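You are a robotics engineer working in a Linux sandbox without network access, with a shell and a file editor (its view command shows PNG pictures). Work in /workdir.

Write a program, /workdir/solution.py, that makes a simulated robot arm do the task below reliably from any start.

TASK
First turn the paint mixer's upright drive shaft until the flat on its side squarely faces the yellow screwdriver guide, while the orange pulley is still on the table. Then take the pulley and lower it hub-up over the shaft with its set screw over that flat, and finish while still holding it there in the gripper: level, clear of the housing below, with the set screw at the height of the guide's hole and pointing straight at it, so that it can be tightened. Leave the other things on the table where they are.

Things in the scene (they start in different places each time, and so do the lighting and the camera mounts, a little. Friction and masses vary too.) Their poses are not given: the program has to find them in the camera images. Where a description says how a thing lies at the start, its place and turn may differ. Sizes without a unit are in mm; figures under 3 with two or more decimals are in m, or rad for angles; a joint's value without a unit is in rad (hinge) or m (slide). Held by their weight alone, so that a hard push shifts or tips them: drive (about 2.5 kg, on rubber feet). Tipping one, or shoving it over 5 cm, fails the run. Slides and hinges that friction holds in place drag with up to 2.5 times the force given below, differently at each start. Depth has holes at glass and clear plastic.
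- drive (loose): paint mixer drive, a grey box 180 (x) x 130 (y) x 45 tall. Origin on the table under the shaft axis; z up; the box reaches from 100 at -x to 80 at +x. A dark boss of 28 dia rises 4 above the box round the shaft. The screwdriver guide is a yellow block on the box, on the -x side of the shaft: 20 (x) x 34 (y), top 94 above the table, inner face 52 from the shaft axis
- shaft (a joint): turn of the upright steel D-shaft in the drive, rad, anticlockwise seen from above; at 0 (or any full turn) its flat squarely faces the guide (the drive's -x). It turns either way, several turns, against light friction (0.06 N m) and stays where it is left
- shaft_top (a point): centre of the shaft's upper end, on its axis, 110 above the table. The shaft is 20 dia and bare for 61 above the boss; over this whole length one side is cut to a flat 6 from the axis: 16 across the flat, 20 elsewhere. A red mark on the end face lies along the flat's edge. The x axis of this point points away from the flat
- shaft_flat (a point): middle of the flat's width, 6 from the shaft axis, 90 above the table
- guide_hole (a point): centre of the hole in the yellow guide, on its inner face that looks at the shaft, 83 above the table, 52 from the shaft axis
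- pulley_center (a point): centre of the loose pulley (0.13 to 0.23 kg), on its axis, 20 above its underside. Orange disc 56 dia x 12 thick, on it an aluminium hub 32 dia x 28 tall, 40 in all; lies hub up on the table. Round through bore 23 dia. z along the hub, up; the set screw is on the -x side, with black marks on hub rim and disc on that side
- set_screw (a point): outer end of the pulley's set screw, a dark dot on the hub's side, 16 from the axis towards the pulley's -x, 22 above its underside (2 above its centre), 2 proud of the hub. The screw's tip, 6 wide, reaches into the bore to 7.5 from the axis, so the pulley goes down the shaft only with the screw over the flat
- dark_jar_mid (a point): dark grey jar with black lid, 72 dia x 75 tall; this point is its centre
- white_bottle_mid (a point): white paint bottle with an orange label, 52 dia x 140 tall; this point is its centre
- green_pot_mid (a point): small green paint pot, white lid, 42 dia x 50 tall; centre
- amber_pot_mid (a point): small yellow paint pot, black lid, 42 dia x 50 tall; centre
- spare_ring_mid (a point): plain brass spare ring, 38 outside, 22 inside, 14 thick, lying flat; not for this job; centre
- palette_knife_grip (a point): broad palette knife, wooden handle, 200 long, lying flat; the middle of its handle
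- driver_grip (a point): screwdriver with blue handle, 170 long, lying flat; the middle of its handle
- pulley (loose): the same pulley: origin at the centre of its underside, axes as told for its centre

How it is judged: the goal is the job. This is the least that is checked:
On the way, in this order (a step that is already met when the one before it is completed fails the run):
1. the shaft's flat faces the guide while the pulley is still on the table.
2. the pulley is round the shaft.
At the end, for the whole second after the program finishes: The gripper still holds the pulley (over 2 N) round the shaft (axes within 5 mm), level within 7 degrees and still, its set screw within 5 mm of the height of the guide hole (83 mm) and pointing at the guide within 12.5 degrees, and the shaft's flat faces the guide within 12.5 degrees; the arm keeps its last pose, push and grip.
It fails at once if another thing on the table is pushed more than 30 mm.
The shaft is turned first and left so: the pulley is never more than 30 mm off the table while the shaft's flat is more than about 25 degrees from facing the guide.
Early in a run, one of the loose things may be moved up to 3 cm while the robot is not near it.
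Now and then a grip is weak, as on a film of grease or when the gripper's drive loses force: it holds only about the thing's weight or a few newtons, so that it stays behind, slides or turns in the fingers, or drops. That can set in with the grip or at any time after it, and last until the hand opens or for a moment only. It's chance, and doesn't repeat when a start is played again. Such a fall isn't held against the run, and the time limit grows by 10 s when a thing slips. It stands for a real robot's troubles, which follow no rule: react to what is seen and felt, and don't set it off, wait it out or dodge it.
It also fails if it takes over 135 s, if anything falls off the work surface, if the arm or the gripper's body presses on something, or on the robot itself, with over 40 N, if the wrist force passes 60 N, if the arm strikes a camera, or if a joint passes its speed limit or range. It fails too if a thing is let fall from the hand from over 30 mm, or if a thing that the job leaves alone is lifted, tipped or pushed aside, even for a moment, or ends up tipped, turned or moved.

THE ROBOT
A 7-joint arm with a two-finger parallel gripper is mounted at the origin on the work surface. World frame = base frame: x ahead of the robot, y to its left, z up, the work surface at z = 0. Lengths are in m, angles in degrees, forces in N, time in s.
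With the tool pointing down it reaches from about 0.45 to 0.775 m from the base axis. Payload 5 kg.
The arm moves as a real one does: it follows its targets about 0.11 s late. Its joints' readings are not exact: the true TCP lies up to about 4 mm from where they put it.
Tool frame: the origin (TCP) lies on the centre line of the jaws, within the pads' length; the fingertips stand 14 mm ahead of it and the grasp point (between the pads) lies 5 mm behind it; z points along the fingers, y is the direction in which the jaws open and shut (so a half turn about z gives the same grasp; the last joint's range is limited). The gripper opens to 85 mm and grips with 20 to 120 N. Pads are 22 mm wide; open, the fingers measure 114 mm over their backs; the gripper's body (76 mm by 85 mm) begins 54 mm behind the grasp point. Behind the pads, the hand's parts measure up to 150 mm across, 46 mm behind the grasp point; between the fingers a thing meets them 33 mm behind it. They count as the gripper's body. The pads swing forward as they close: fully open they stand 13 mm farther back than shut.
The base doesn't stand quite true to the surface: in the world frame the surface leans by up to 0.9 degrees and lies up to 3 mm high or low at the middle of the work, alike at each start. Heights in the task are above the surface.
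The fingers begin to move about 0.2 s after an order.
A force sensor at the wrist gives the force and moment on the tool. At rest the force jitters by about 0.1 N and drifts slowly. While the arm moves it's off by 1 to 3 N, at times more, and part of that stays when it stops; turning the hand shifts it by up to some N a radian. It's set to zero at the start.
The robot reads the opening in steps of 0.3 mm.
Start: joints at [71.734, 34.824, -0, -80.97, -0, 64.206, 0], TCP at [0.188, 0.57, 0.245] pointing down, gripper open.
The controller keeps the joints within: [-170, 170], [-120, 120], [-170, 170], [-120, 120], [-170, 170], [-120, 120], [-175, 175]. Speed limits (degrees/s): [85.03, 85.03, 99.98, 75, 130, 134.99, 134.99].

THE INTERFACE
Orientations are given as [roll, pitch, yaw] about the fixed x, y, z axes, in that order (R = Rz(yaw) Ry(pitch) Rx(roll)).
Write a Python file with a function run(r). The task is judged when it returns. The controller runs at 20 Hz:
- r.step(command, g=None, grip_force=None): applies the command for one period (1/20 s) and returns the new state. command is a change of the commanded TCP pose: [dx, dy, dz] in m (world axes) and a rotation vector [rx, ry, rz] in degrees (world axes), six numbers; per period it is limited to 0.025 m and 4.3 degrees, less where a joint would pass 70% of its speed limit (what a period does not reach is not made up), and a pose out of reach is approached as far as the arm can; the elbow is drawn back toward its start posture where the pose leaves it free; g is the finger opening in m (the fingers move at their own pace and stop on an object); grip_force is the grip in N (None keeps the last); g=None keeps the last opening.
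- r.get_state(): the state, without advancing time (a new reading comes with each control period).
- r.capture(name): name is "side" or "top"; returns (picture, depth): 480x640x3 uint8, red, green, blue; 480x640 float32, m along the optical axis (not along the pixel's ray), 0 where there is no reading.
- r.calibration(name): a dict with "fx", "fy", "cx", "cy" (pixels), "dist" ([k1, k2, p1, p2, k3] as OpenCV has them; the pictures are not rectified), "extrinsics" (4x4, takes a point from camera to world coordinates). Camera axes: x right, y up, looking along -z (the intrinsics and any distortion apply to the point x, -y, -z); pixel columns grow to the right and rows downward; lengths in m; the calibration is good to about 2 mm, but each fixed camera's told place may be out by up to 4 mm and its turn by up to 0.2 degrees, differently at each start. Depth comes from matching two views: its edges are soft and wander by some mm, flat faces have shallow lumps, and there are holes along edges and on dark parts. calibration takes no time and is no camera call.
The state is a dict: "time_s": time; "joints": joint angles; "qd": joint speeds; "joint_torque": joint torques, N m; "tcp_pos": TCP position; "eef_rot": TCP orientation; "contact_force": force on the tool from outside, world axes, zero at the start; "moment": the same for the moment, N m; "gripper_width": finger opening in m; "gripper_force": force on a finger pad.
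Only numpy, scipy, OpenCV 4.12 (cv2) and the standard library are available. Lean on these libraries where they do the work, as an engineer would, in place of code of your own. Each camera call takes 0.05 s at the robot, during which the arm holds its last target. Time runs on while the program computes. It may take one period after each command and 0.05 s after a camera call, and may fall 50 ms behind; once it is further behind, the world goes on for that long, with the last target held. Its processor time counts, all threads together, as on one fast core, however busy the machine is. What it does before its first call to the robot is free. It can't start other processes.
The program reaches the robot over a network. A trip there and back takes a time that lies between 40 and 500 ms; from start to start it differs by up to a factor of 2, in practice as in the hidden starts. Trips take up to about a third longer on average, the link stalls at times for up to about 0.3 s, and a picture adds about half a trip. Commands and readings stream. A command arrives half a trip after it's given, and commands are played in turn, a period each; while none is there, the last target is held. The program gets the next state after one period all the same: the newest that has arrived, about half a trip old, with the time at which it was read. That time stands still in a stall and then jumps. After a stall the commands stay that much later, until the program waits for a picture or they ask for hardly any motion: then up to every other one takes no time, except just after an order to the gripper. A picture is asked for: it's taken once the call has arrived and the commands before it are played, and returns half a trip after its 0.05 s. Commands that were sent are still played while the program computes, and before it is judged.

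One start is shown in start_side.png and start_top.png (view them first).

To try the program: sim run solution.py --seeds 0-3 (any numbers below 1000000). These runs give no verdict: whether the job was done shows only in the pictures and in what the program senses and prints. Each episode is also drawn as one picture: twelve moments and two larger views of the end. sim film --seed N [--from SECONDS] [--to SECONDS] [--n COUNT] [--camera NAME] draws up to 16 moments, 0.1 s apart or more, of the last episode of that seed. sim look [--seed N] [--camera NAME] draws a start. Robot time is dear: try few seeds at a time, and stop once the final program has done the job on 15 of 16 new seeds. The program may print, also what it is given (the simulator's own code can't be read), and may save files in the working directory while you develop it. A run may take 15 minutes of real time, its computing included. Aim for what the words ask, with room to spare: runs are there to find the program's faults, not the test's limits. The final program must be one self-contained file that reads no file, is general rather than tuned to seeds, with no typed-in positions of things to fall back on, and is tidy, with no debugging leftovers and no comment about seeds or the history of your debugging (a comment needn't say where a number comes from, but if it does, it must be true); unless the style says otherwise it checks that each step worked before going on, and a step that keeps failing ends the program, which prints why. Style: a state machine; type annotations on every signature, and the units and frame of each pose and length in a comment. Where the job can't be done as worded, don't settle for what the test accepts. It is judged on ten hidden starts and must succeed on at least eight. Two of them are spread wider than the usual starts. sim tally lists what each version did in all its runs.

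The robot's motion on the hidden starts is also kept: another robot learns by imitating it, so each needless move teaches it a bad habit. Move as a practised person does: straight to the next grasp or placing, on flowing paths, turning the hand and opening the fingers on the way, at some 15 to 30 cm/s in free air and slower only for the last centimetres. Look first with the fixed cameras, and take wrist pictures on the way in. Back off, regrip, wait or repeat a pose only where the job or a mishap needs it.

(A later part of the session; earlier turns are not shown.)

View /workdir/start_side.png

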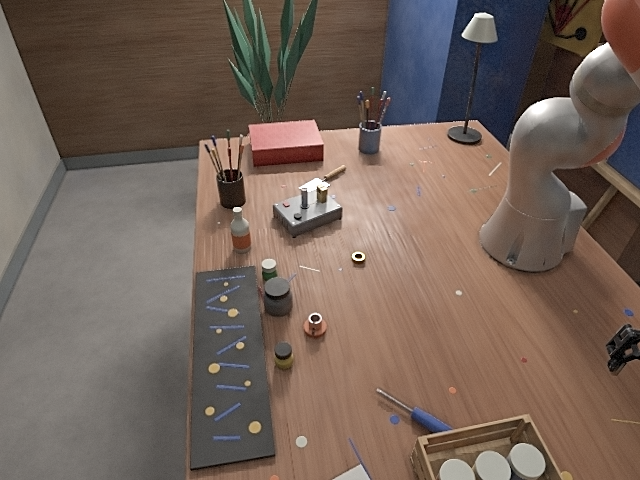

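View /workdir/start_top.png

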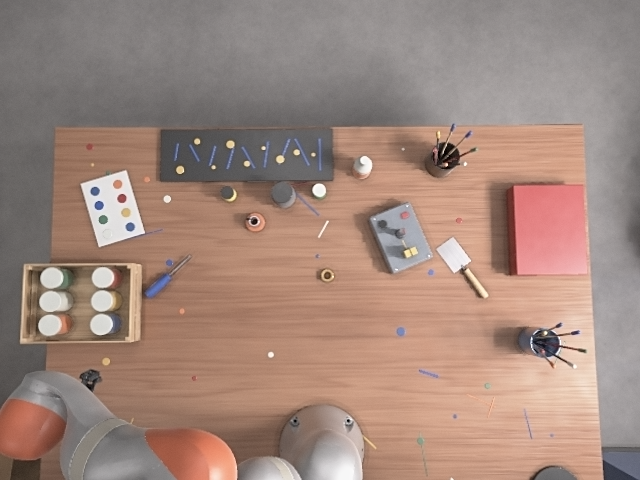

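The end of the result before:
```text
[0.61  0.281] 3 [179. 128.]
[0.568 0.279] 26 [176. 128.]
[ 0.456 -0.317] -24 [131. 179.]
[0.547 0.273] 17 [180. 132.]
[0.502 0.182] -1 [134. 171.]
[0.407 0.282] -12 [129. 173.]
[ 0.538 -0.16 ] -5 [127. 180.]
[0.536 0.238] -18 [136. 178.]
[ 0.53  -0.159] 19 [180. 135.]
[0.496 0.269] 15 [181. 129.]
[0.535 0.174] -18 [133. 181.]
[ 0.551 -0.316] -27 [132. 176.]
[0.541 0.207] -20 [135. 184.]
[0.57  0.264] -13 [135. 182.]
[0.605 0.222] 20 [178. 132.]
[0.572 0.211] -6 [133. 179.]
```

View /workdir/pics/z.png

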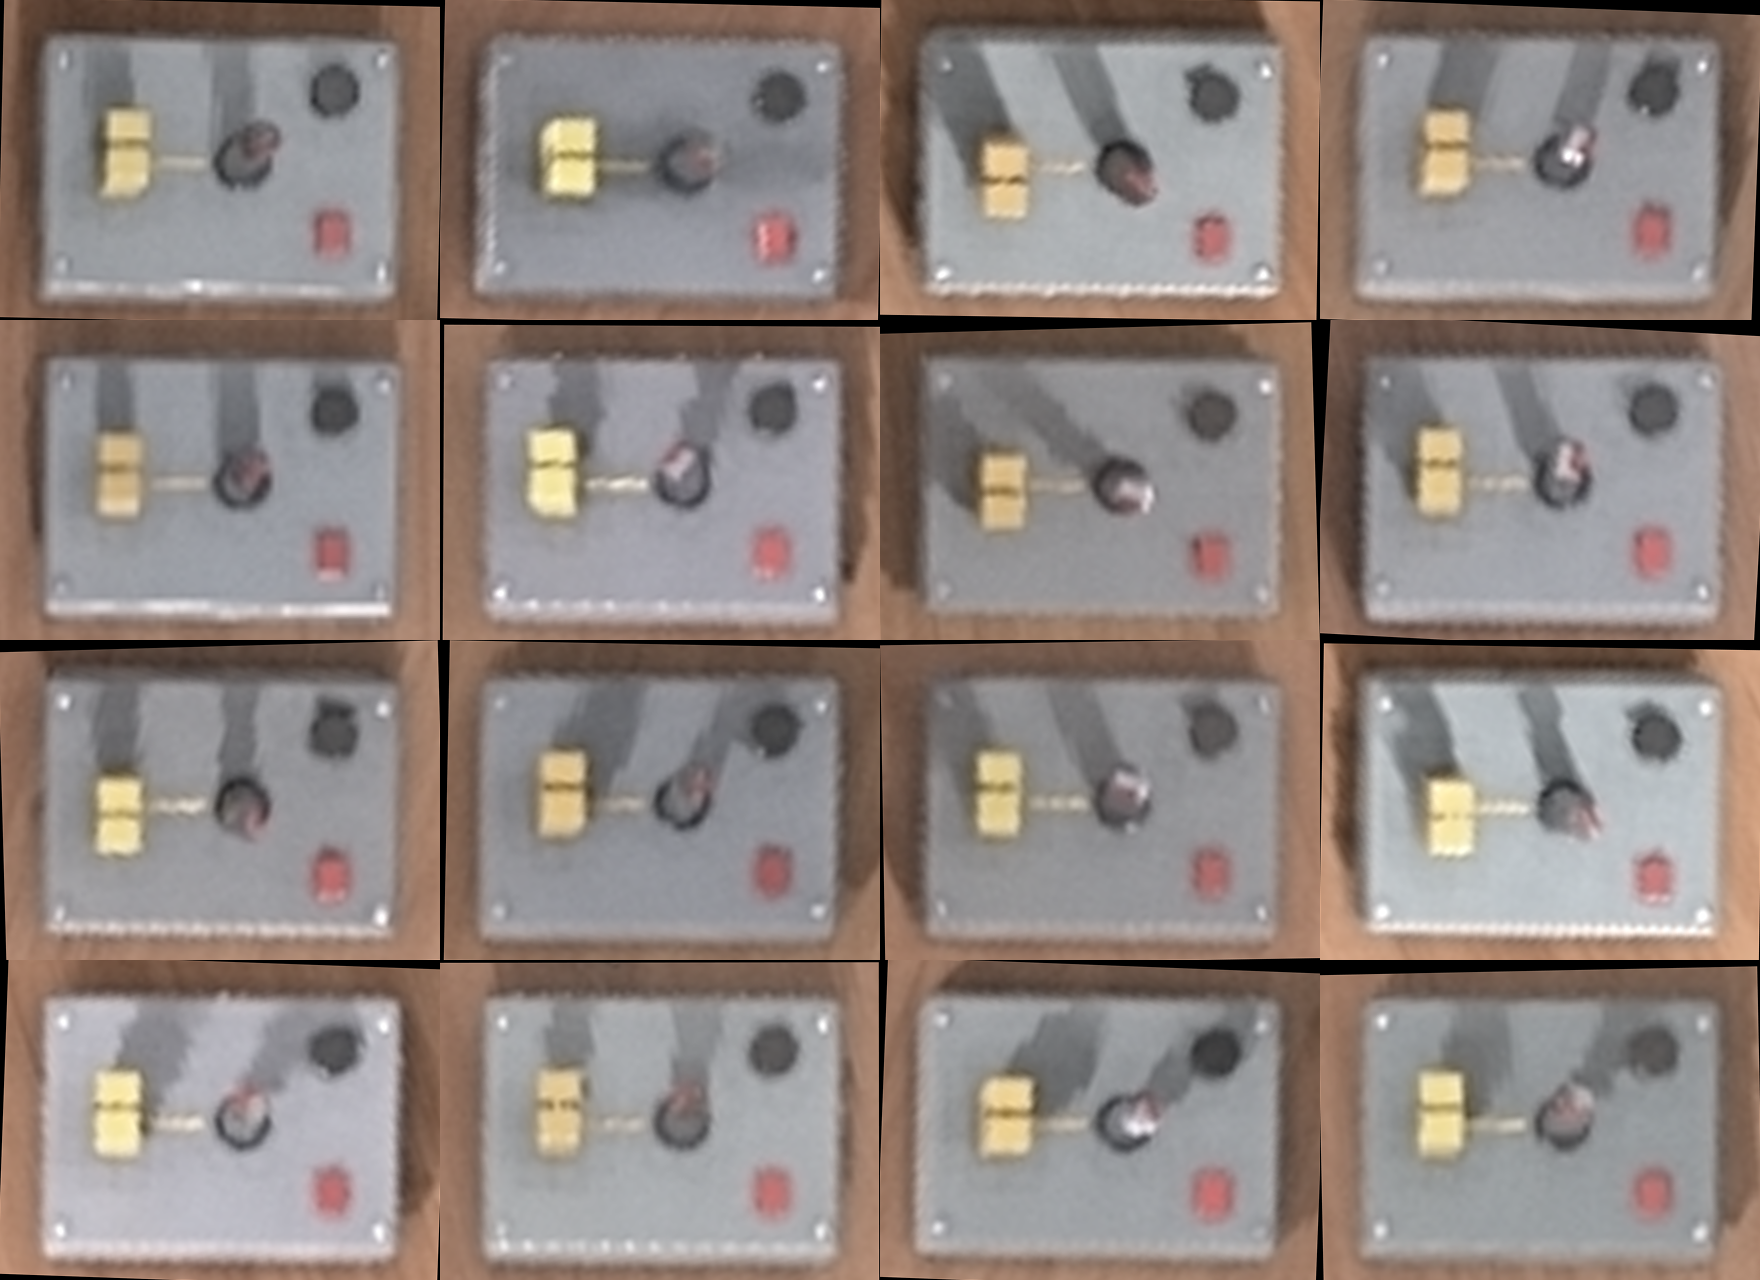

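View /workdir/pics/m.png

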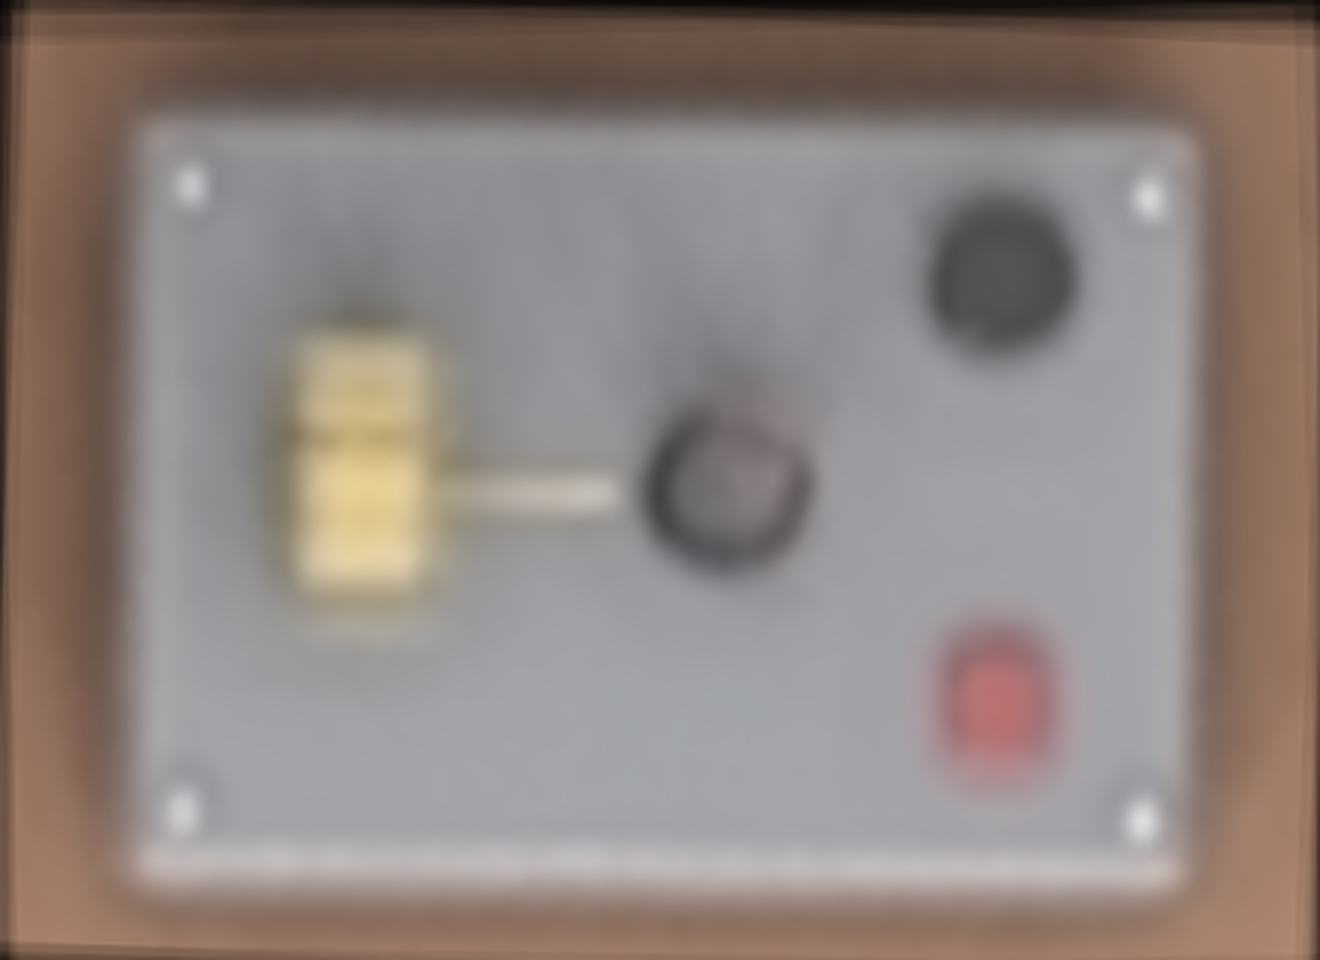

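```bash
cd /workdir; cat > vis.py <<'E'
from __future__ import annotations
from dataclasses import dataclass
from typing import Any, Callable
import cv2, numpy as np
from scipy.optimize import least_squares
cv2.setNumThreads(1)
Array=np.ndarray
class Camera:
    def __init__(self, cal):
        self.K=np.array([[cal['fx'],0,cal['cx']],[0,cal['fy'],cal['cy']],[0,0,1.]])
        self.dist=np.asarray(cal['dist'],float)
        E=np.asarray(cal['extrinsics']);self.origin=E[:3,3];self.R=E[:3,:3]*[1,-1,-1]
        self.rvec=cv2.Rodrigues(self.R.T)[0];self.tvec=-self.R.T@self.origin
        uv=np.stack(np.meshgrid(np.arange(640.),np.arange(480.)),-1)
        xy=cv2.undistortPoints(uv.reshape(-1,1,2),self.K,self.dist).reshape(480,640,2)
        self.rays=(np.dstack([xy,np.ones((480,640))])@self.R.T).astype('f4')
    def project(self,P):
        return cv2.projectPoints(np.asarray(P,float).reshape(-1,3),self.rvec,self.tvec,self.K,self.dist)[0].reshape(-1,2)
    def on_level(self,uv,z):
        xy=cv2.undistortPoints(np.asarray(uv,float).reshape(-1,1,2),self.K,self.dist).reshape(-1,2)
        r=np.c_[xy,np.ones(len(xy))]@self.R.T
        return self.origin+r*(z-self.origin[2])/r[:,2:]
class View:
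    def __init__(self,cam,pic,depth):
        self.cam=cam;self.rgb=pic
        self.ycc=cv2.cvtColor(pic.astype('f4'),cv2.COLOR_RGB2YCrCb)-np.float32([0,.5,.5])
        self.cloud=cam.rays*depth[...,None]+cam.origin.astype('f4');self.valid=depth>0
def fit_table(v):
    P=v.cloud[::3,::3].reshape(-1,3);P=P[(P[:,0]>.25)&(P[:,0]<.75)&(abs(P[:,1])<.45)&(abs(P[:,2])<.025)]
    A=np.c_[P[:,:2],np.ones(len(P))];m=np.ones(len(P),bool)
    for i in range(4):
        c=np.linalg.lstsq(A[m],P[m,2])[0];e=P[:,2]-A@c;m=abs(e)<2.5*e[m].std()
    return c
def circle(r,x=0,y=0,n=20):
    a=np.arange(n)*2*np.pi/n;return np.c_[x+r*np.cos(a),y+r*np.sin(a)]
def rect(x0,x1,y0,y1): return np.array([[x0,y0],[x1,y0],[x1,y1],[x0,y1]],float)
def prism(o,*zs): return np.vstack([np.c_[o,np.full(len(o),z)] for z in zs])/1e3
def rz(a): return np.array([[np.cos(a),-np.sin(a),0],[np.sin(a),np.cos(a),0],[0,0,1]])
def place(parts,pos,yaw,table):
    a,b=table[:2];T=np.array([[1,0,-a],[0,1,-b],[a,b,1]])@rz(yaw)
    return [p@T.T+pos for p in parts]
class Patch:
    S=4
    def __init__(self,view,region,margin=2):
        self.cam=view.cam
        uv=self.cam.project(np.vstack(region))
        self.lo=np.clip(np.floor(uv.min(0))-margin-4,0,[630,470]).astype(int);hi=np.clip(np.ceil(uv.max(0))+margin+5,self.lo+8,[640,480]).astype(int)
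        self.img=view.ycc[self.lo[1]:hi[1],self.lo[0]:hi[0]];self.shape=self.img.shape[:2]
        self.u=np.arange(self.shape[1],dtype='f4');self.v=np.arange(self.shape[0],dtype='f4')
        m=np.max([self.cover(self.cam.project(p)) for p in region],0)>.3
        self.mask=cv2.dilate(m.astype('u1'),cv2.getStructuringElement(cv2.MORPH_ELLIPSE,(2*margin+1,)*2))>0
    def cover(self,uv):
        h=cv2.convexHull((uv-self.lo).astype('f4'))[:,0]
        e=np.roll(h,-1,0)-h;n=np.c_[-e[:,1],e[:,0]]/(np.hypot(*e.T)[:,None]+1e-9)
        x0,y0=np.maximum(h.min(0).astype(int)-1,0);x1,y1=np.maximum(h.max(0).astype(int)+3,0)
        d=n[:,0,None,None]*(self.u[None,None,x0:x1]-h[:,0,None,None])+n[:,1,None,None]*(self.v[None,y0:y1,None]-h[:,1,None,None])
        out=np.zeros(self.shape,'f4');out[y0:y1,x0:x1]=np.clip(d.min(0)+.5,0,1);return out
    def layers(self,parts):
        uv=np.split(self.cam.project(np.vstack(parts)),np.cumsum([len(p) for p in parts])[:-1])
        free=np.ones(self.shape,'f4');L=[]
        for p in uv[::-1]:
            c=self.cover(p)*free;free=free-c;L.append(c)
        return np.dstack([free]+L[::-1])
    def residual(self,parts,w=(1/8,1/1.5,1/1.5),full=False):
        L=self.layers(parts);out=[];cols=[]
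        for ch,s in(([0],SY),([1,2],SC)):
            A=cv2.GaussianBlur(L,(0,0),s)[self.mask].astype(float);b=self.img[self.mask][:,ch]
            c=np.linalg.solve(A.T@A+1e-3*np.eye(A.shape[1]),A.T@b);out.append(b-A@c);cols.append(c)
        r=np.hstack(out)
        if full: return r,np.hstack(cols)
        return (r*w).ravel()
SY,SC=.45,1.5
LID=prism(rect(-96,76,-61,61),45)
KNOB=circle(12,45,35);BUTTON=rect(38,52,-45,-25);GUIDE=rect(-72,-52,-17,17)
def drive_parts(cam_local):
    g=[prism(GUIDE[[i,(i+1)%4]],45,94) for i,n in enumerate([(0,-1),(1,0),(0,1),(-1,0)]) if (cam_local[:2]-GUIDE[i]/1e3)@n>.05]
    return [prism(rect(-52,-17,-1.5,1.5),45),prism(KNOB,45,53),prism(BUTTON,45,49),prism(circle(14),45,49),prism(circle(10),49,110),prism(circle(10),110)]+g+[prism(GUIDE,94)]
def rough_drive(v,t):
    P=v.cloud;h=cv2.medianBlur((P[...,2]-P[...,0]*t[0]-P[...,1]*t[1]-t[2]).astype('f4')*v.valid,5)
    m=((h>.025)&(h<.13)&(P[...,0]>.2)&(P[...,0]<.85)&(abs(P[...,1])<.6)|False).astype('u1')
    m=cv2.morphologyEx(cv2.morphologyEx(m,cv2.MORPH_CLOSE,np.ones((3,3))),cv2.MORPH_OPEN,np.ones((13,13)))
    cs,_=cv2.findContours(m,0,1)
    R=min((cv2.minAreaRect((v.cam.on_level(k,.042)[:,:2]*1e3).astype('f4')) for k in cs),key=lambda r:abs(max(r[1])-180)+abs(min(r[1])-130))
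    a=np.radians(R[2]+(0 if R[1][0]>R[1][1] else 90));a=(a+np.pi/2)%np.pi-np.pi/2
    return np.r_[np.array(R[0])/1e3+.01*np.array([np.cos(a),np.sin(a)]),a]
def lsq(f,x0,scale,n=12):
    s=least_squares(lambda u:f(x0+(u-10)*scale),np.full(len(x0),10.),diff_step=.02,loss='soft_l1',max_nfev=n,xtol=1e-3,ftol=1e-4)
    return x0+(s.x-10)*scale,s.cost/len(s.fun)
def at(p,t,h=0): return np.array([p[0],p[1],t@[p[0],p[1],1]+h])
def fit_drive(v,t,p):
    parts=drive_parts(rz(-p[2])@(v.cam.origin-at(p,t)))
    for it in range(2):
        pa=Patch(v,place(parts,at(p,t),p[2],t),3)
        p,c=lsq(lambda q:pa.residual(place(parts,at(q,t),q[2],t)),p,np.array([.001,.001,.015]),8)
    return p,c,pa,parts
def mark(v,t,p):
    top=place([np.array([[0,0,.11]])],at(p,t),0,t)[0][0]
    c=v.cam.project(top)[0];u0,v0=np.round(c).astype(int)-8
    im=v.ycc[v0:v0+17,u0:u0+17,1];U,V=np.meshgrid(np.arange(u0,u0+17),np.arange(v0,v0+17))
    m=np.hypot(U-c[0],V-c[1])<6
    s=least_squares(lambda q:(q[2]*np.exp(-((U-q[0])**2+(V-q[1])**2)/2/q[3]**2)+q[4]-im)[m],[c[0],c[1],10,1.8,0])
    d=v.cam.on_level(s.x[:2],top[2])[0]-top
    return np.degrees(np.arctan2(d[1],d[0])),np.hypot(*d[:2])*1e3,s.x[2],s.x[3]
E
cat > v.py <<'E'
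from vis import *
import vis,pickle,time
for k in range(16):
    d=pickle.load(open(f'data/p{k}.pkl','rb'))
    ct,cs=Camera(d['top_cal']),Camera(d['side_cal'])
    v=View(ct,*d['top'][0]);s=View(cs,*d['side'][0]);t=fit_table(v);ts=fit_table(s)
    t0=time.process_time();p0=rough_drive(v,t);p,c,pa,parts=fit_drive(v,t,p0);t1=time.process_time()
    v2=View(ct,*d['top'][1]);p2=fit_drive(v2,t,p0)[0]
    ps,c2,_,_=fit_drive(s,ts,p)
    f=lambda q:np.round(q*[1e3,1e3,57.3],1)
    print(k,f(p-p0),f(p2-p),f(ps-p),round(c,2),round(c2,2),np.round(mark(v,t,p),1),np.round(mark(v2,t,p2),1)[:2],np.round(mark(s,ts,ps),1),round(t1-t0,2))
    if k<4:
      for sc in(1,1.2,1.4,1.6,1.8,2):
        vis.SC=sc;print(pa.residual(place(parts,at(p,t),p[2],t),full=True)[0].std(0).round(2),end='')
      vis.SC=1.5;print()
E
OPENBLAS_NUM_THREADS=1 python3 v.py
```

```text
0 [1.5 1.5 1.5] [-0.  0. -0.] [-0.3 -1.5  0.2] 0.37 0.66 [-84.4   3.4   8.8   2.5] [-84.7   3.4] [-88.   14.1  13.1   4. ] 0.03
[14.93  1.28  1.47][14.93  1.05  1.18][14.93  0.85  0.92][14.93  0.7   0.73][14.93  0.63  0.62][14.93  0.65  0.62]
1 [ 1.9  0.1 -0. ] [ 0. -0. -0.] [ -0.3 -10.6  -0.1] 0.45 0.89 [-103.3    4.     9.2    2.2] [-102.5    4.1] [-96.2   2.8   8.3   2.2] 0.03
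[16.87  1.75  1.81][16.87  1.43  1.46][16.87  1.14  1.14][16.87  0.88  0.88][16.87  0.7   0.72][16.87  0.66  0.68]
2 [-0.4 -3.4  0.4] [0. 0. 0.] [1.1 1.6 2.4] 0.58 2.11 [53.8  2.2 16.2  2.7] [56.7  2.2] [74.6 16.8 -9.6  3.5] 0.03
[23.52  1.62  1.47][23.52  1.34  1.19][23.52  1.11  0.94][23.52  0.94  0.76][23.52  0.86  0.68][23.52  0.88  0.69]
3 [0.4 3.2 1.2] [ 0.  0. -0.] [ 2.8  5.5 -0.1] 0.44 0.9 [-21.8   3.2   9.5   2.2] [-25.5   3.3] [-3.9  3.9 11.5  2.3] 0.03
[18.41  1.52  1.47][18.41  1.24  1.18][18.41  0.98  0.92][18.41  0.78  0.72][18.41  0.68  0.62][18.41  0.7   0.64]
4 [-0.3  2.  -0.8] [ 0. -0. -0.] [-1.3 -9.   0.9] 0.4 1.06 [-57.9   3.5  12.4   2.3] [-56.9   3.4] [-97.8  56.7 206.7  42.8] 0.03
5 [-0.6  2.2 -0.9] [-0. -0. -0.] [ 2.  -0.2  0.1] 0.48 1.15 [135.8   2.6   9.5   2.2] [140.1   2.7] [ 5.31000e+01  1.32000e+01 -3.56036e+04  4.03300e+02] 0.03
6 [ 1.8 -0.2 -4.2] [-0.  0.  0.] [-4.4 -0.6  2.4] 0.43 1.95 [-158.2    3.1    7.8    2.7] [-155.9    3.1] [ 4.5300e+01  5.4000e+00 -2.9448e+04  2.3850e+02] 0.03
7 [0.8 2.2 0.7] [ 0. -0. -0.] [0.6 0.8 0.2] 0.54 0.87 [-35.9   3.9  13.7   2.2] [-35.1   4. ] [-97.7  37.   32.3  10.9] 0.03
8 [-0.7 -0.6 -0.4] [-0. -0. -0.] [-1.4 -3.   0. ] 0.44 1.34 [22.3  3.  10.8  2.2] [20.2  3. ] [ 93.7  22.8 -10.2   2.6] 0.03
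9 [-1.7  0.7  1.1] [-0. -0.  0.] [-4.8  0.2  0.7] 0.42 0.98 [-20.6   2.9  10.5   2.3] [-20.7   2.9] [-7.7  4.5  9.4  2.3] 0.04
10 [-1.   0.6 -1.8] [ 0. -0. -0.] [ 5.4 -3.5  0.9] 0.46 1.21 [-133.5    4.8    7.7    2.4] [-134.7    4.8] [   66.   1397.1 52531.1 14901.5] 0.03
11 [1.3 0.2 0.3] [-0.  0.  0.] [ 9.9 -7.1 -0.9] 0.58 2.14 [33.6  1.6 14.   2.5] [40.1  1.6] [114.3  28.1 -18.5   3. ] 0.03
12 [-0.3  1.1  1.3] [ 0. -0.  0.] [ 2.4 -4.2  0.7] 0.51 1.17 [100.2   2.4  15.4   2.3] [99.7  2.4] [-113.5  104.3   73.2   27.5] 0.03
13 [ 1.6 -0.3 -1. ] [0. 0. 0.] [-7.4 -4.7 -0.1] 0.31 0.8 [149.3   1.7  12.5   2.5] [149.7   1.7] [-119.6   36.7   30.5   15.2] 0.03
14 [0.5 0.7 1.2] [-0.  0.  0.] [ 3.2 -7.  -0. ] 0.51 0.94 [45.6  2.6  9.7  2.2] [47.   2.5] [46.2  5.4  7.6  2.1] 0.03
15 [ 0.1  1.8 -1.8] [ 0.  0. -0.] [ 1.5 -0.6  0.1] 0.4 1.22 [-115.7    3.5   12.1    2.5] [-115.9    3.4] [-103.1   16.1   39.9    7.4] 0.04
```

```bash
cd /workdir; sed -i 's/SY,SC=.45,1.5/SY,SC=.45,1.8/' vis.py; cat > mot.py <<'E'
import numpy as np
from scipy.spatial.transform import Rotation as Rot
class Arm:
    def __init__(s,r):
        s.r=r;s.st=r.get_state();s.p=np.array(s.st['tcp_pos']);s.R=Rot.from_euler('xyz',s.st['eef_rot'],degrees=True);s.yaw=s.st['eef_rot'][2];s.log=[];s.tag=''
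    def step(s,p=None,yaw=None,g=None,f=None):
        p=s.p if p is None else np.array(p,float);yaw=s.yaw if yaw is None else yaw
        R=Rot.from_euler('xyz',[180,0,yaw],degrees=True)
        s.st=s.r.step(np.r_[p-s.p,(R*s.R.inv()).as_rotvec(degrees=True)],g,f);s.p,s.R,s.yaw=p,R,yaw
        s.log.append(dict(s.st,cp=p.copy(),cy=yaw,tag=s.tag));return s.st
    def wait(s,n,g=None,f=None):
        for i in range(n): s.step(g=g,f=f)
    def go(s,p,yaw=None,v=.25,g=None):
        yaw=s.yaw if yaw is None else yaw
        c=lambda p:np.array([np.hypot(*p[:2]),np.arctan2(p[1],p[0]),p[2]]);a,b=c(s.p),c(p);y0=s.yaw
        T=1.6*max(np.linalg.norm((b-a)*[1,a[0],1])/v,abs(yaw-y0)/80,abs(yaw-y0-np.degrees(b[1]-a[1]))/80,.2);n=int(T*20)+1
        for i in range(1,n+1):
            u=(1-np.cos(np.pi*i/n))/2;q=a+(b-a)*u;s.step([q[0]*np.cos(q[1]),q[0]*np.sin(q[1]),q[2]],y0+(yaw-y0)*u,g)
    def show(s,i0=0,every=1):
        for l in s.log[i0::every]:
            print(l['tag'],'%.2f'%l['time_s'],np.round(l['cp']*1e3,1),np.round((l['tcp_pos']-l['cp'])*1e3,2),'y %.1f %.1f'%(l['cy'],l['eef_rot'][2]),'F',np.round(l['contact_force'],1),'M',np.round(l['moment'],3),'w %.1f %.0f'%(l['gripper_width']*1e3,l['gripper_force']))
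E
cat > e1.py <<'E'
import sys;sys.path.insert(0,'/workdir')
from vis import *
from mot import *
import pickle
np.set_printoptions(suppress=True,linewidth=200)
def run(r):
    ct=Camera(r.calibration('top'));v=View(ct,*r.capture('top'));t=fit_table(v)
    p=fit_drive(v,t,rough_drive(v,t))[0];m=mark(v,t,p);print(p,m,t)
    a=Arm(r);S=np.r_[p[:2],.107]
    yaw=m[0]+90;az=np.degrees(np.arctan2(p[1],p[0]));yaw=(yaw-az+90)%180-90+az
    a.tag='go';a.go(S+[0,0,.05],yaw,g=.045);a.go(S,v=.1);a.wait(8)
    i0=len(a.log)-2;a.tag='close'
    for i in range(60):
        F=a.st['contact_force']
        if i==0:F0=F.copy()
        d=np.clip((F-F0)*2e-5,-3e-4,3e-4);d[2]=0
        a.step(a.p+d,g=0,f=20)
    a.tag='hard';a.wait(20,0,80)
    a.tag='turn';y0=a.yaw;sg=1 if y0<az else -1
    for i in range(100):
        F=a.st['contact_force'];d=np.clip((F-F0)*2e-5,-3e-4,3e-4);d[2]=0
        a.step(a.p+d,y0+sg*min(i*1.5,120))
    im=r.capture('side')[0];cv2.imwrite('/workdir/pics/e.png',im[...,::-1])
    a.tag='open';a.wait(15,.045);a.show(i0,2);print(a.st['joints'])
E
sim run e1.py --seeds 4-4
```

```text
seed 4: stopped at 5.47 s: the force at the wrist passed 60 N (5.47 s)
  peaks (forces smoothed over 0.04 s; joint_speed as a share of its limit): {'wrist_N': 69.31, 'joint_speed': 0.23}
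  printed:
    [ 0.50305416  0.18100299 -0.04187607] (np.float64(-58.21311154339908), np.float64(3.409804019539877), np.float64(12.414250414181758), np.float64(2.3298421758870216)) [ 0.00491743 -0.00327297 -0.00741656]
seed 4 drawn, picture: /workdir/pics/film_17_4.png
1 run
```

View /workdir/pics/film_17_4.png

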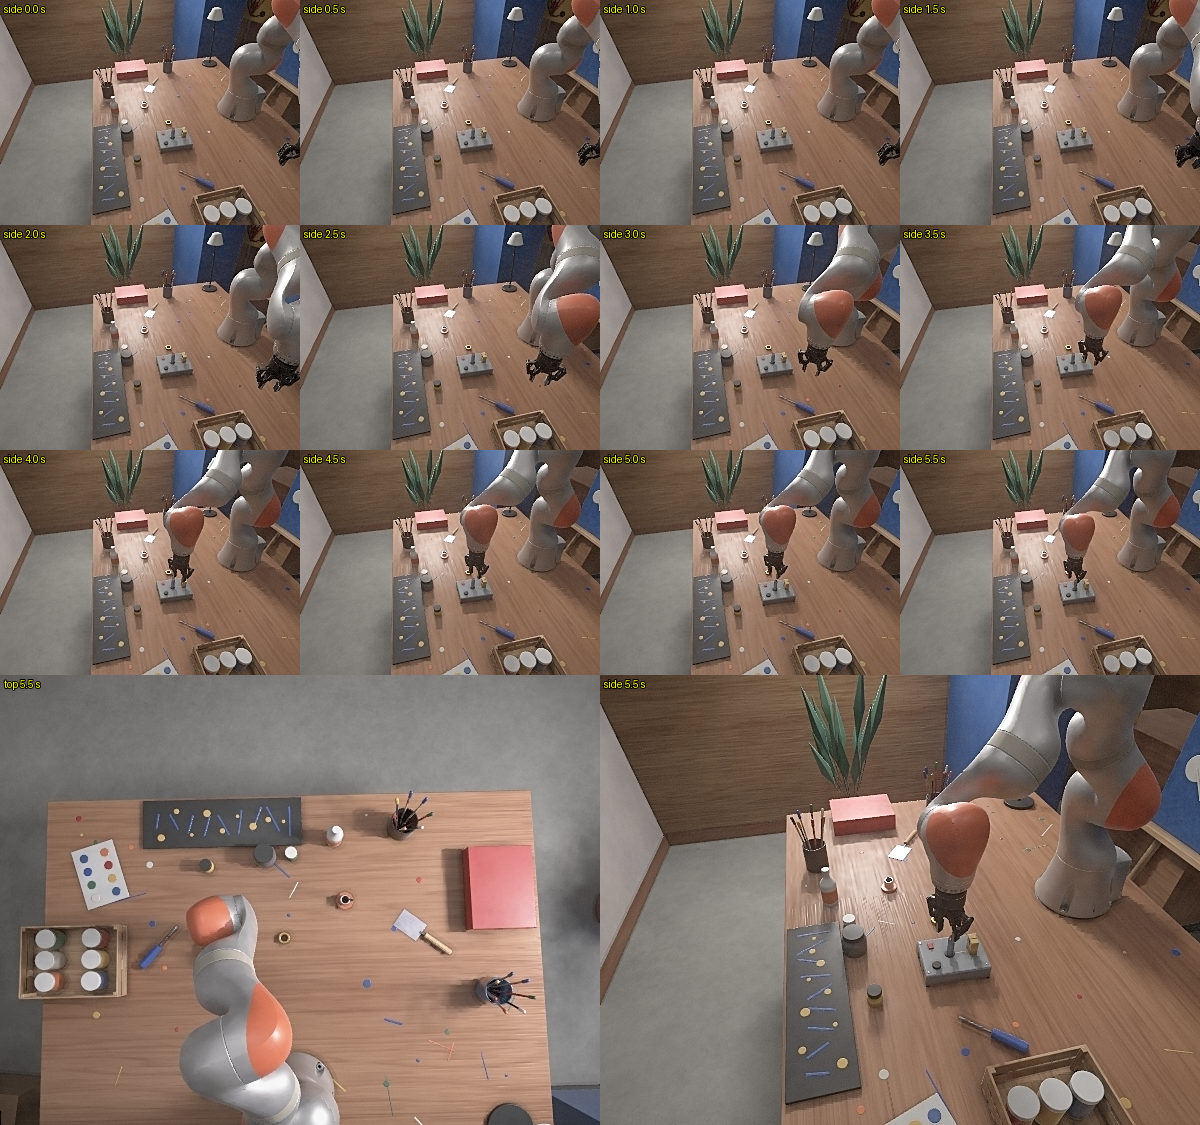

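```bash
cd /workdir; sim film --seed 4 --from 0 --to 3.6 --n 9 --camera top
```

```text
picture: /workdir/pics/part_0_4.png
```

View /workdir/pics/part_0_4.png

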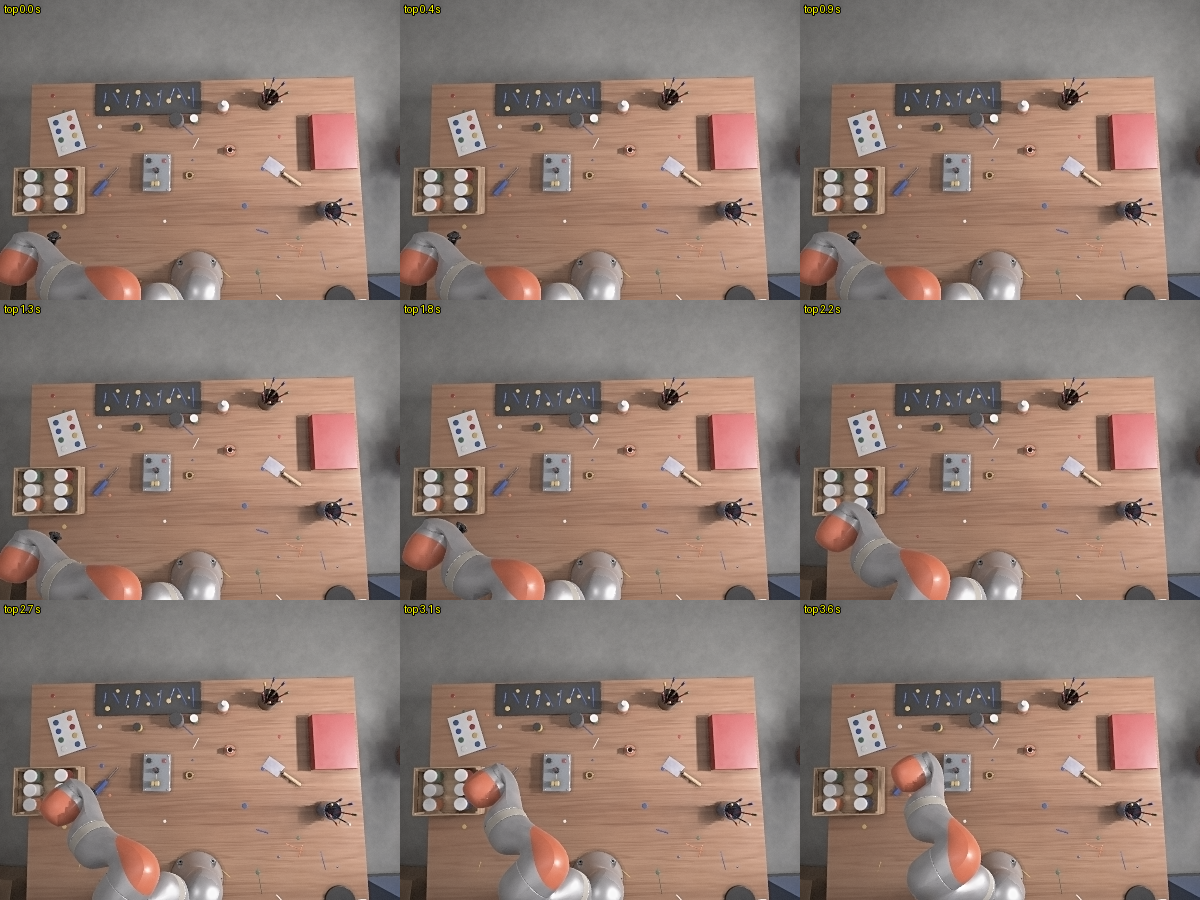

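```bash
cd /workdir; cat > e0.py <<'E'
import sys;sys.path.insert(0,'/workdir')
from vis import *
from mot import *
np.set_printoptions(suppress=True,linewidth=200)
def run(r):
    ct=Camera(r.calibration('top'));cs=Camera(r.calibration('side'));v=View(ct,*r.capture('top'));t=fit_table(v)
    i0=r.capture('side')[0]
    p=fit_drive(v,t,rough_drive(v,t))[0];m=mark(v,t,p);print(p,m,t)
    a=Arm(r);S=np.r_[p[:2],.107]
    yaw=m[0]+90;az=np.degrees(np.arctan2(p[1],p[0]));yaw=(yaw-az+90)%180-90+az
    a.tag='go';a.go(S+[0,0,.03],yaw,g=.045);a.wait(10)
    i1=r.capture('side')[0];u,w=cs.project(S)[0].astype(int)
    cv2.imwrite('/workdir/pics/e.png',cv2.resize(np.hstack([i[w-70:w+70,u-70:u+70] for i in(i0,i1)]),None,fx=5,fy=5,interpolation=2)[...,::-1])
    a.show(0,4);print(a.st['joints'])
E
sim run e0.py --seeds 4-4
```

View /workdir/pics/e.png

```text
seed 4: ran (7.74 s, 0.07 s of it while the program computed)
  peaks (forces smoothed over 0.04 s; joint_speed as a share of its limit): {'wrist_N': 3.14, 'joint_speed': 0.23}
  printed:
    [ 0.50314249  0.18101023 -0.04232306] (np.float64(-56.46347952949238), np.float64(3.4666431445996833), np.float64(12.32429807535005), np.float64(2.3556217449252213)) [ 0.00633213 -0.002637   -0.00800535]
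    go 1.29 [188.3 569.6 245.3] [-0.26  0.14  0.02] y 71.7 71.7 F [ 0.1 -0.  -0.1] M [ 0.002  0.006 -0.001] w 85.5 0
    go 1.50 [193.9 566.9 244. ] [-5.9   2.84  1.28] y 71.3 71.7 F [-0.  0. -0.] M [ 0.001 -0.002  0.001] w 85.5 0
    go 1.63 [206.8 560.6 241.2] [-18.7    9.2    4.14] y 70.3 71.7 F [-0.1 -0.1 -0. ] M [-0.     0.001 -0.002] w 85.5 0
    go 1.88 [226.1 550.2 236.9] [-37.1   19.12   8.27] y 68.7 71.7 F [-0.1  0.2  0.1] M [ 0.012  0.019 -0.004] w 85.5 0
    go 2.08 [250.8 535.6 231.1] [-55.33  30.64  12.58] y 66.7 71.2 F [0.  0.5 0.5] M [0.009 0.017 0.007] w 62.6 0
    go 2.30 [279.6 516.4 224.1] [-68.12  41.78  16.  ] y 64.3 69.9 F [-0.4  0.7 -0.1] M [0.012 0.021 0.003] w 45.1 0
    go 2.49 [310.8 492.6 216.2] [-79.5   54.73  19.43] y 61.5 68.3 F [-0.4 -0.2  0.2] M [ 0.02   0.017 -0.003] w 45.1 0
    go 2.67 [342.7 464.4 207.5] [-88.04  68.79  22.71] y 58.4 66.4 F [0.1 0.4 0.9] M [0.019 0.01  0.001] w 45.1 0
    go 2.88 [373.9 432.4 198.2] [-90.78  81.51  24.98] y 55.1 64.0 F [-1.5  1.5  0.5] M [0.04  0.041 0.003] w 45.1 0
    go 3.09 [402.8 397.5 188.8] [-87.54  91.36  26.2 ] y 51.8 61.0 F [-0.4  0.2 -1.1] M [ 0.019  0.008 -0.005] w 45.1 0
    go 3.28 [428.3 361.2 179.4] [-82.54 100.33  27.12] y 48.5 58.1 F [0.9 0.8 0.7] M [ 0.027  0.006 -0.001] w 45.1 0
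    go 3.43 [449.9 324.7 170.4] [-80.71 112.81  29.22] y 45.3 55.6 F [ 1.4 -0.   0. ] M [ 0.022 -0.007 -0.002] w 45.1 0
    go 3.68 [467.3 289.8 162.1] [-64.11 107.34  26.61] y 42.4 51.8 F [-0.6  0.5  0. ] M [ 0.021 -0.001  0.003] w 45.1 0
    go 3.87 [480.5 257.8 154.6] [-53.93 106.09  25.52] y 39.7 48.7 F [-0.3  0.7 -0.3] M [ 0.017 -0.006 -0.006] w 45.1 0
    go 3.97 [490.1 230.1 148.2] [-52.05 115.36  27.3 ] y 37.5 47.1 F [-0.2 -0.5 -0.9] M [ 0.009 -0.005 -0.006] w 45.1 0
    go 4.29 [496.6 208.  143.1] [-28.64  80.12  18.5 ] y 35.7 42.2 F [ 0.2  0.4 -1.9] M [ 0.007 -0.01  -0.001] w 45.1 0
    go 4.49 [500.6 192.1 139.5] [-25.1   78.46  17.97] y 34.4 40.8 F [-1.4  3.4 -0. ] M [ 0.162  0.054 -0.001] w 45.1 0
    go 4.69 [502.7 183.1 137.5] [-16.92  60.12  13.72] y 33.7 38.5 F [0.6 0.1 0.1] M [ 0.006 -0.01  -0.007] w 45.1 0
    go 4.90 [503.1 181.  137. ] [-9.18 36.35  8.25] y 33.5 36.4 F [ 0.4  0.7 -0.1] M [ 0.01  -0.006 -0.005] w 45.1 0
    go 5.09 [503.1 181.  137. ] [-4.3  18.21  4.1 ] y 33.5 35.0 F [-0.   1.4 -0.2] M [ 0.003  0.003 -0.006] w 45.1 0
    go 5.29 [503.1 181.  137. ] [-1.33  5.82  1.31] y 33.5 34.0 F [-0.   0.6  0.3] M [-0.005 -0.001 -0.008] w 45.1 0
    [ 25.45581902  36.12469972  -7.10847427 -97.86281938   5.78798161  46.37269899 -18.13855361]
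seed 4 drawn, picture: /workdir/pics/film_18_4.png
1 run
```

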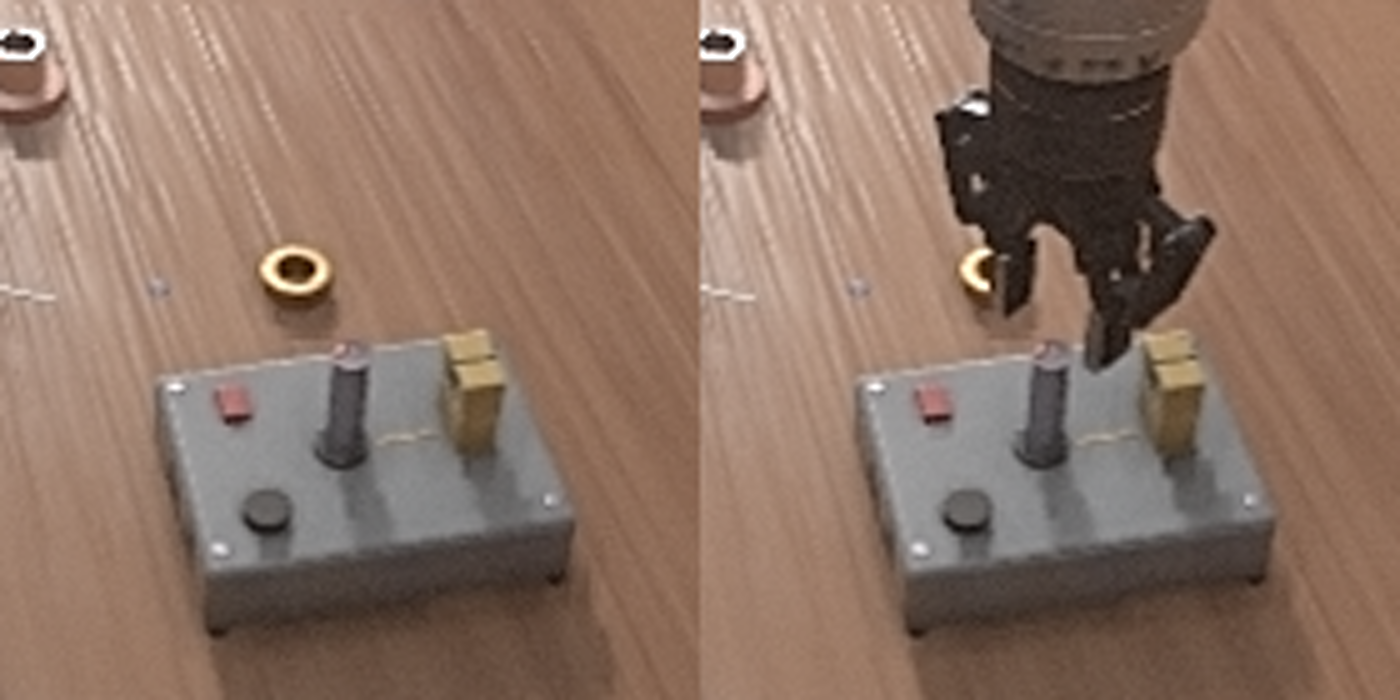

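```bash
cd /workdir; python3 -c "
import cv2,numpy as np
a=cv2.imread('pics/film_17_4.png');b=cv2.imread('pics/film_18_4.png')
cv2.imwrite('pics/e.png',cv2.resize(np.hstack([i[860:1000,880:1020] for i in (a,b)]),None,fx=5,fy=5,interpolation=2))"
```

View /workdir/pics/e.png

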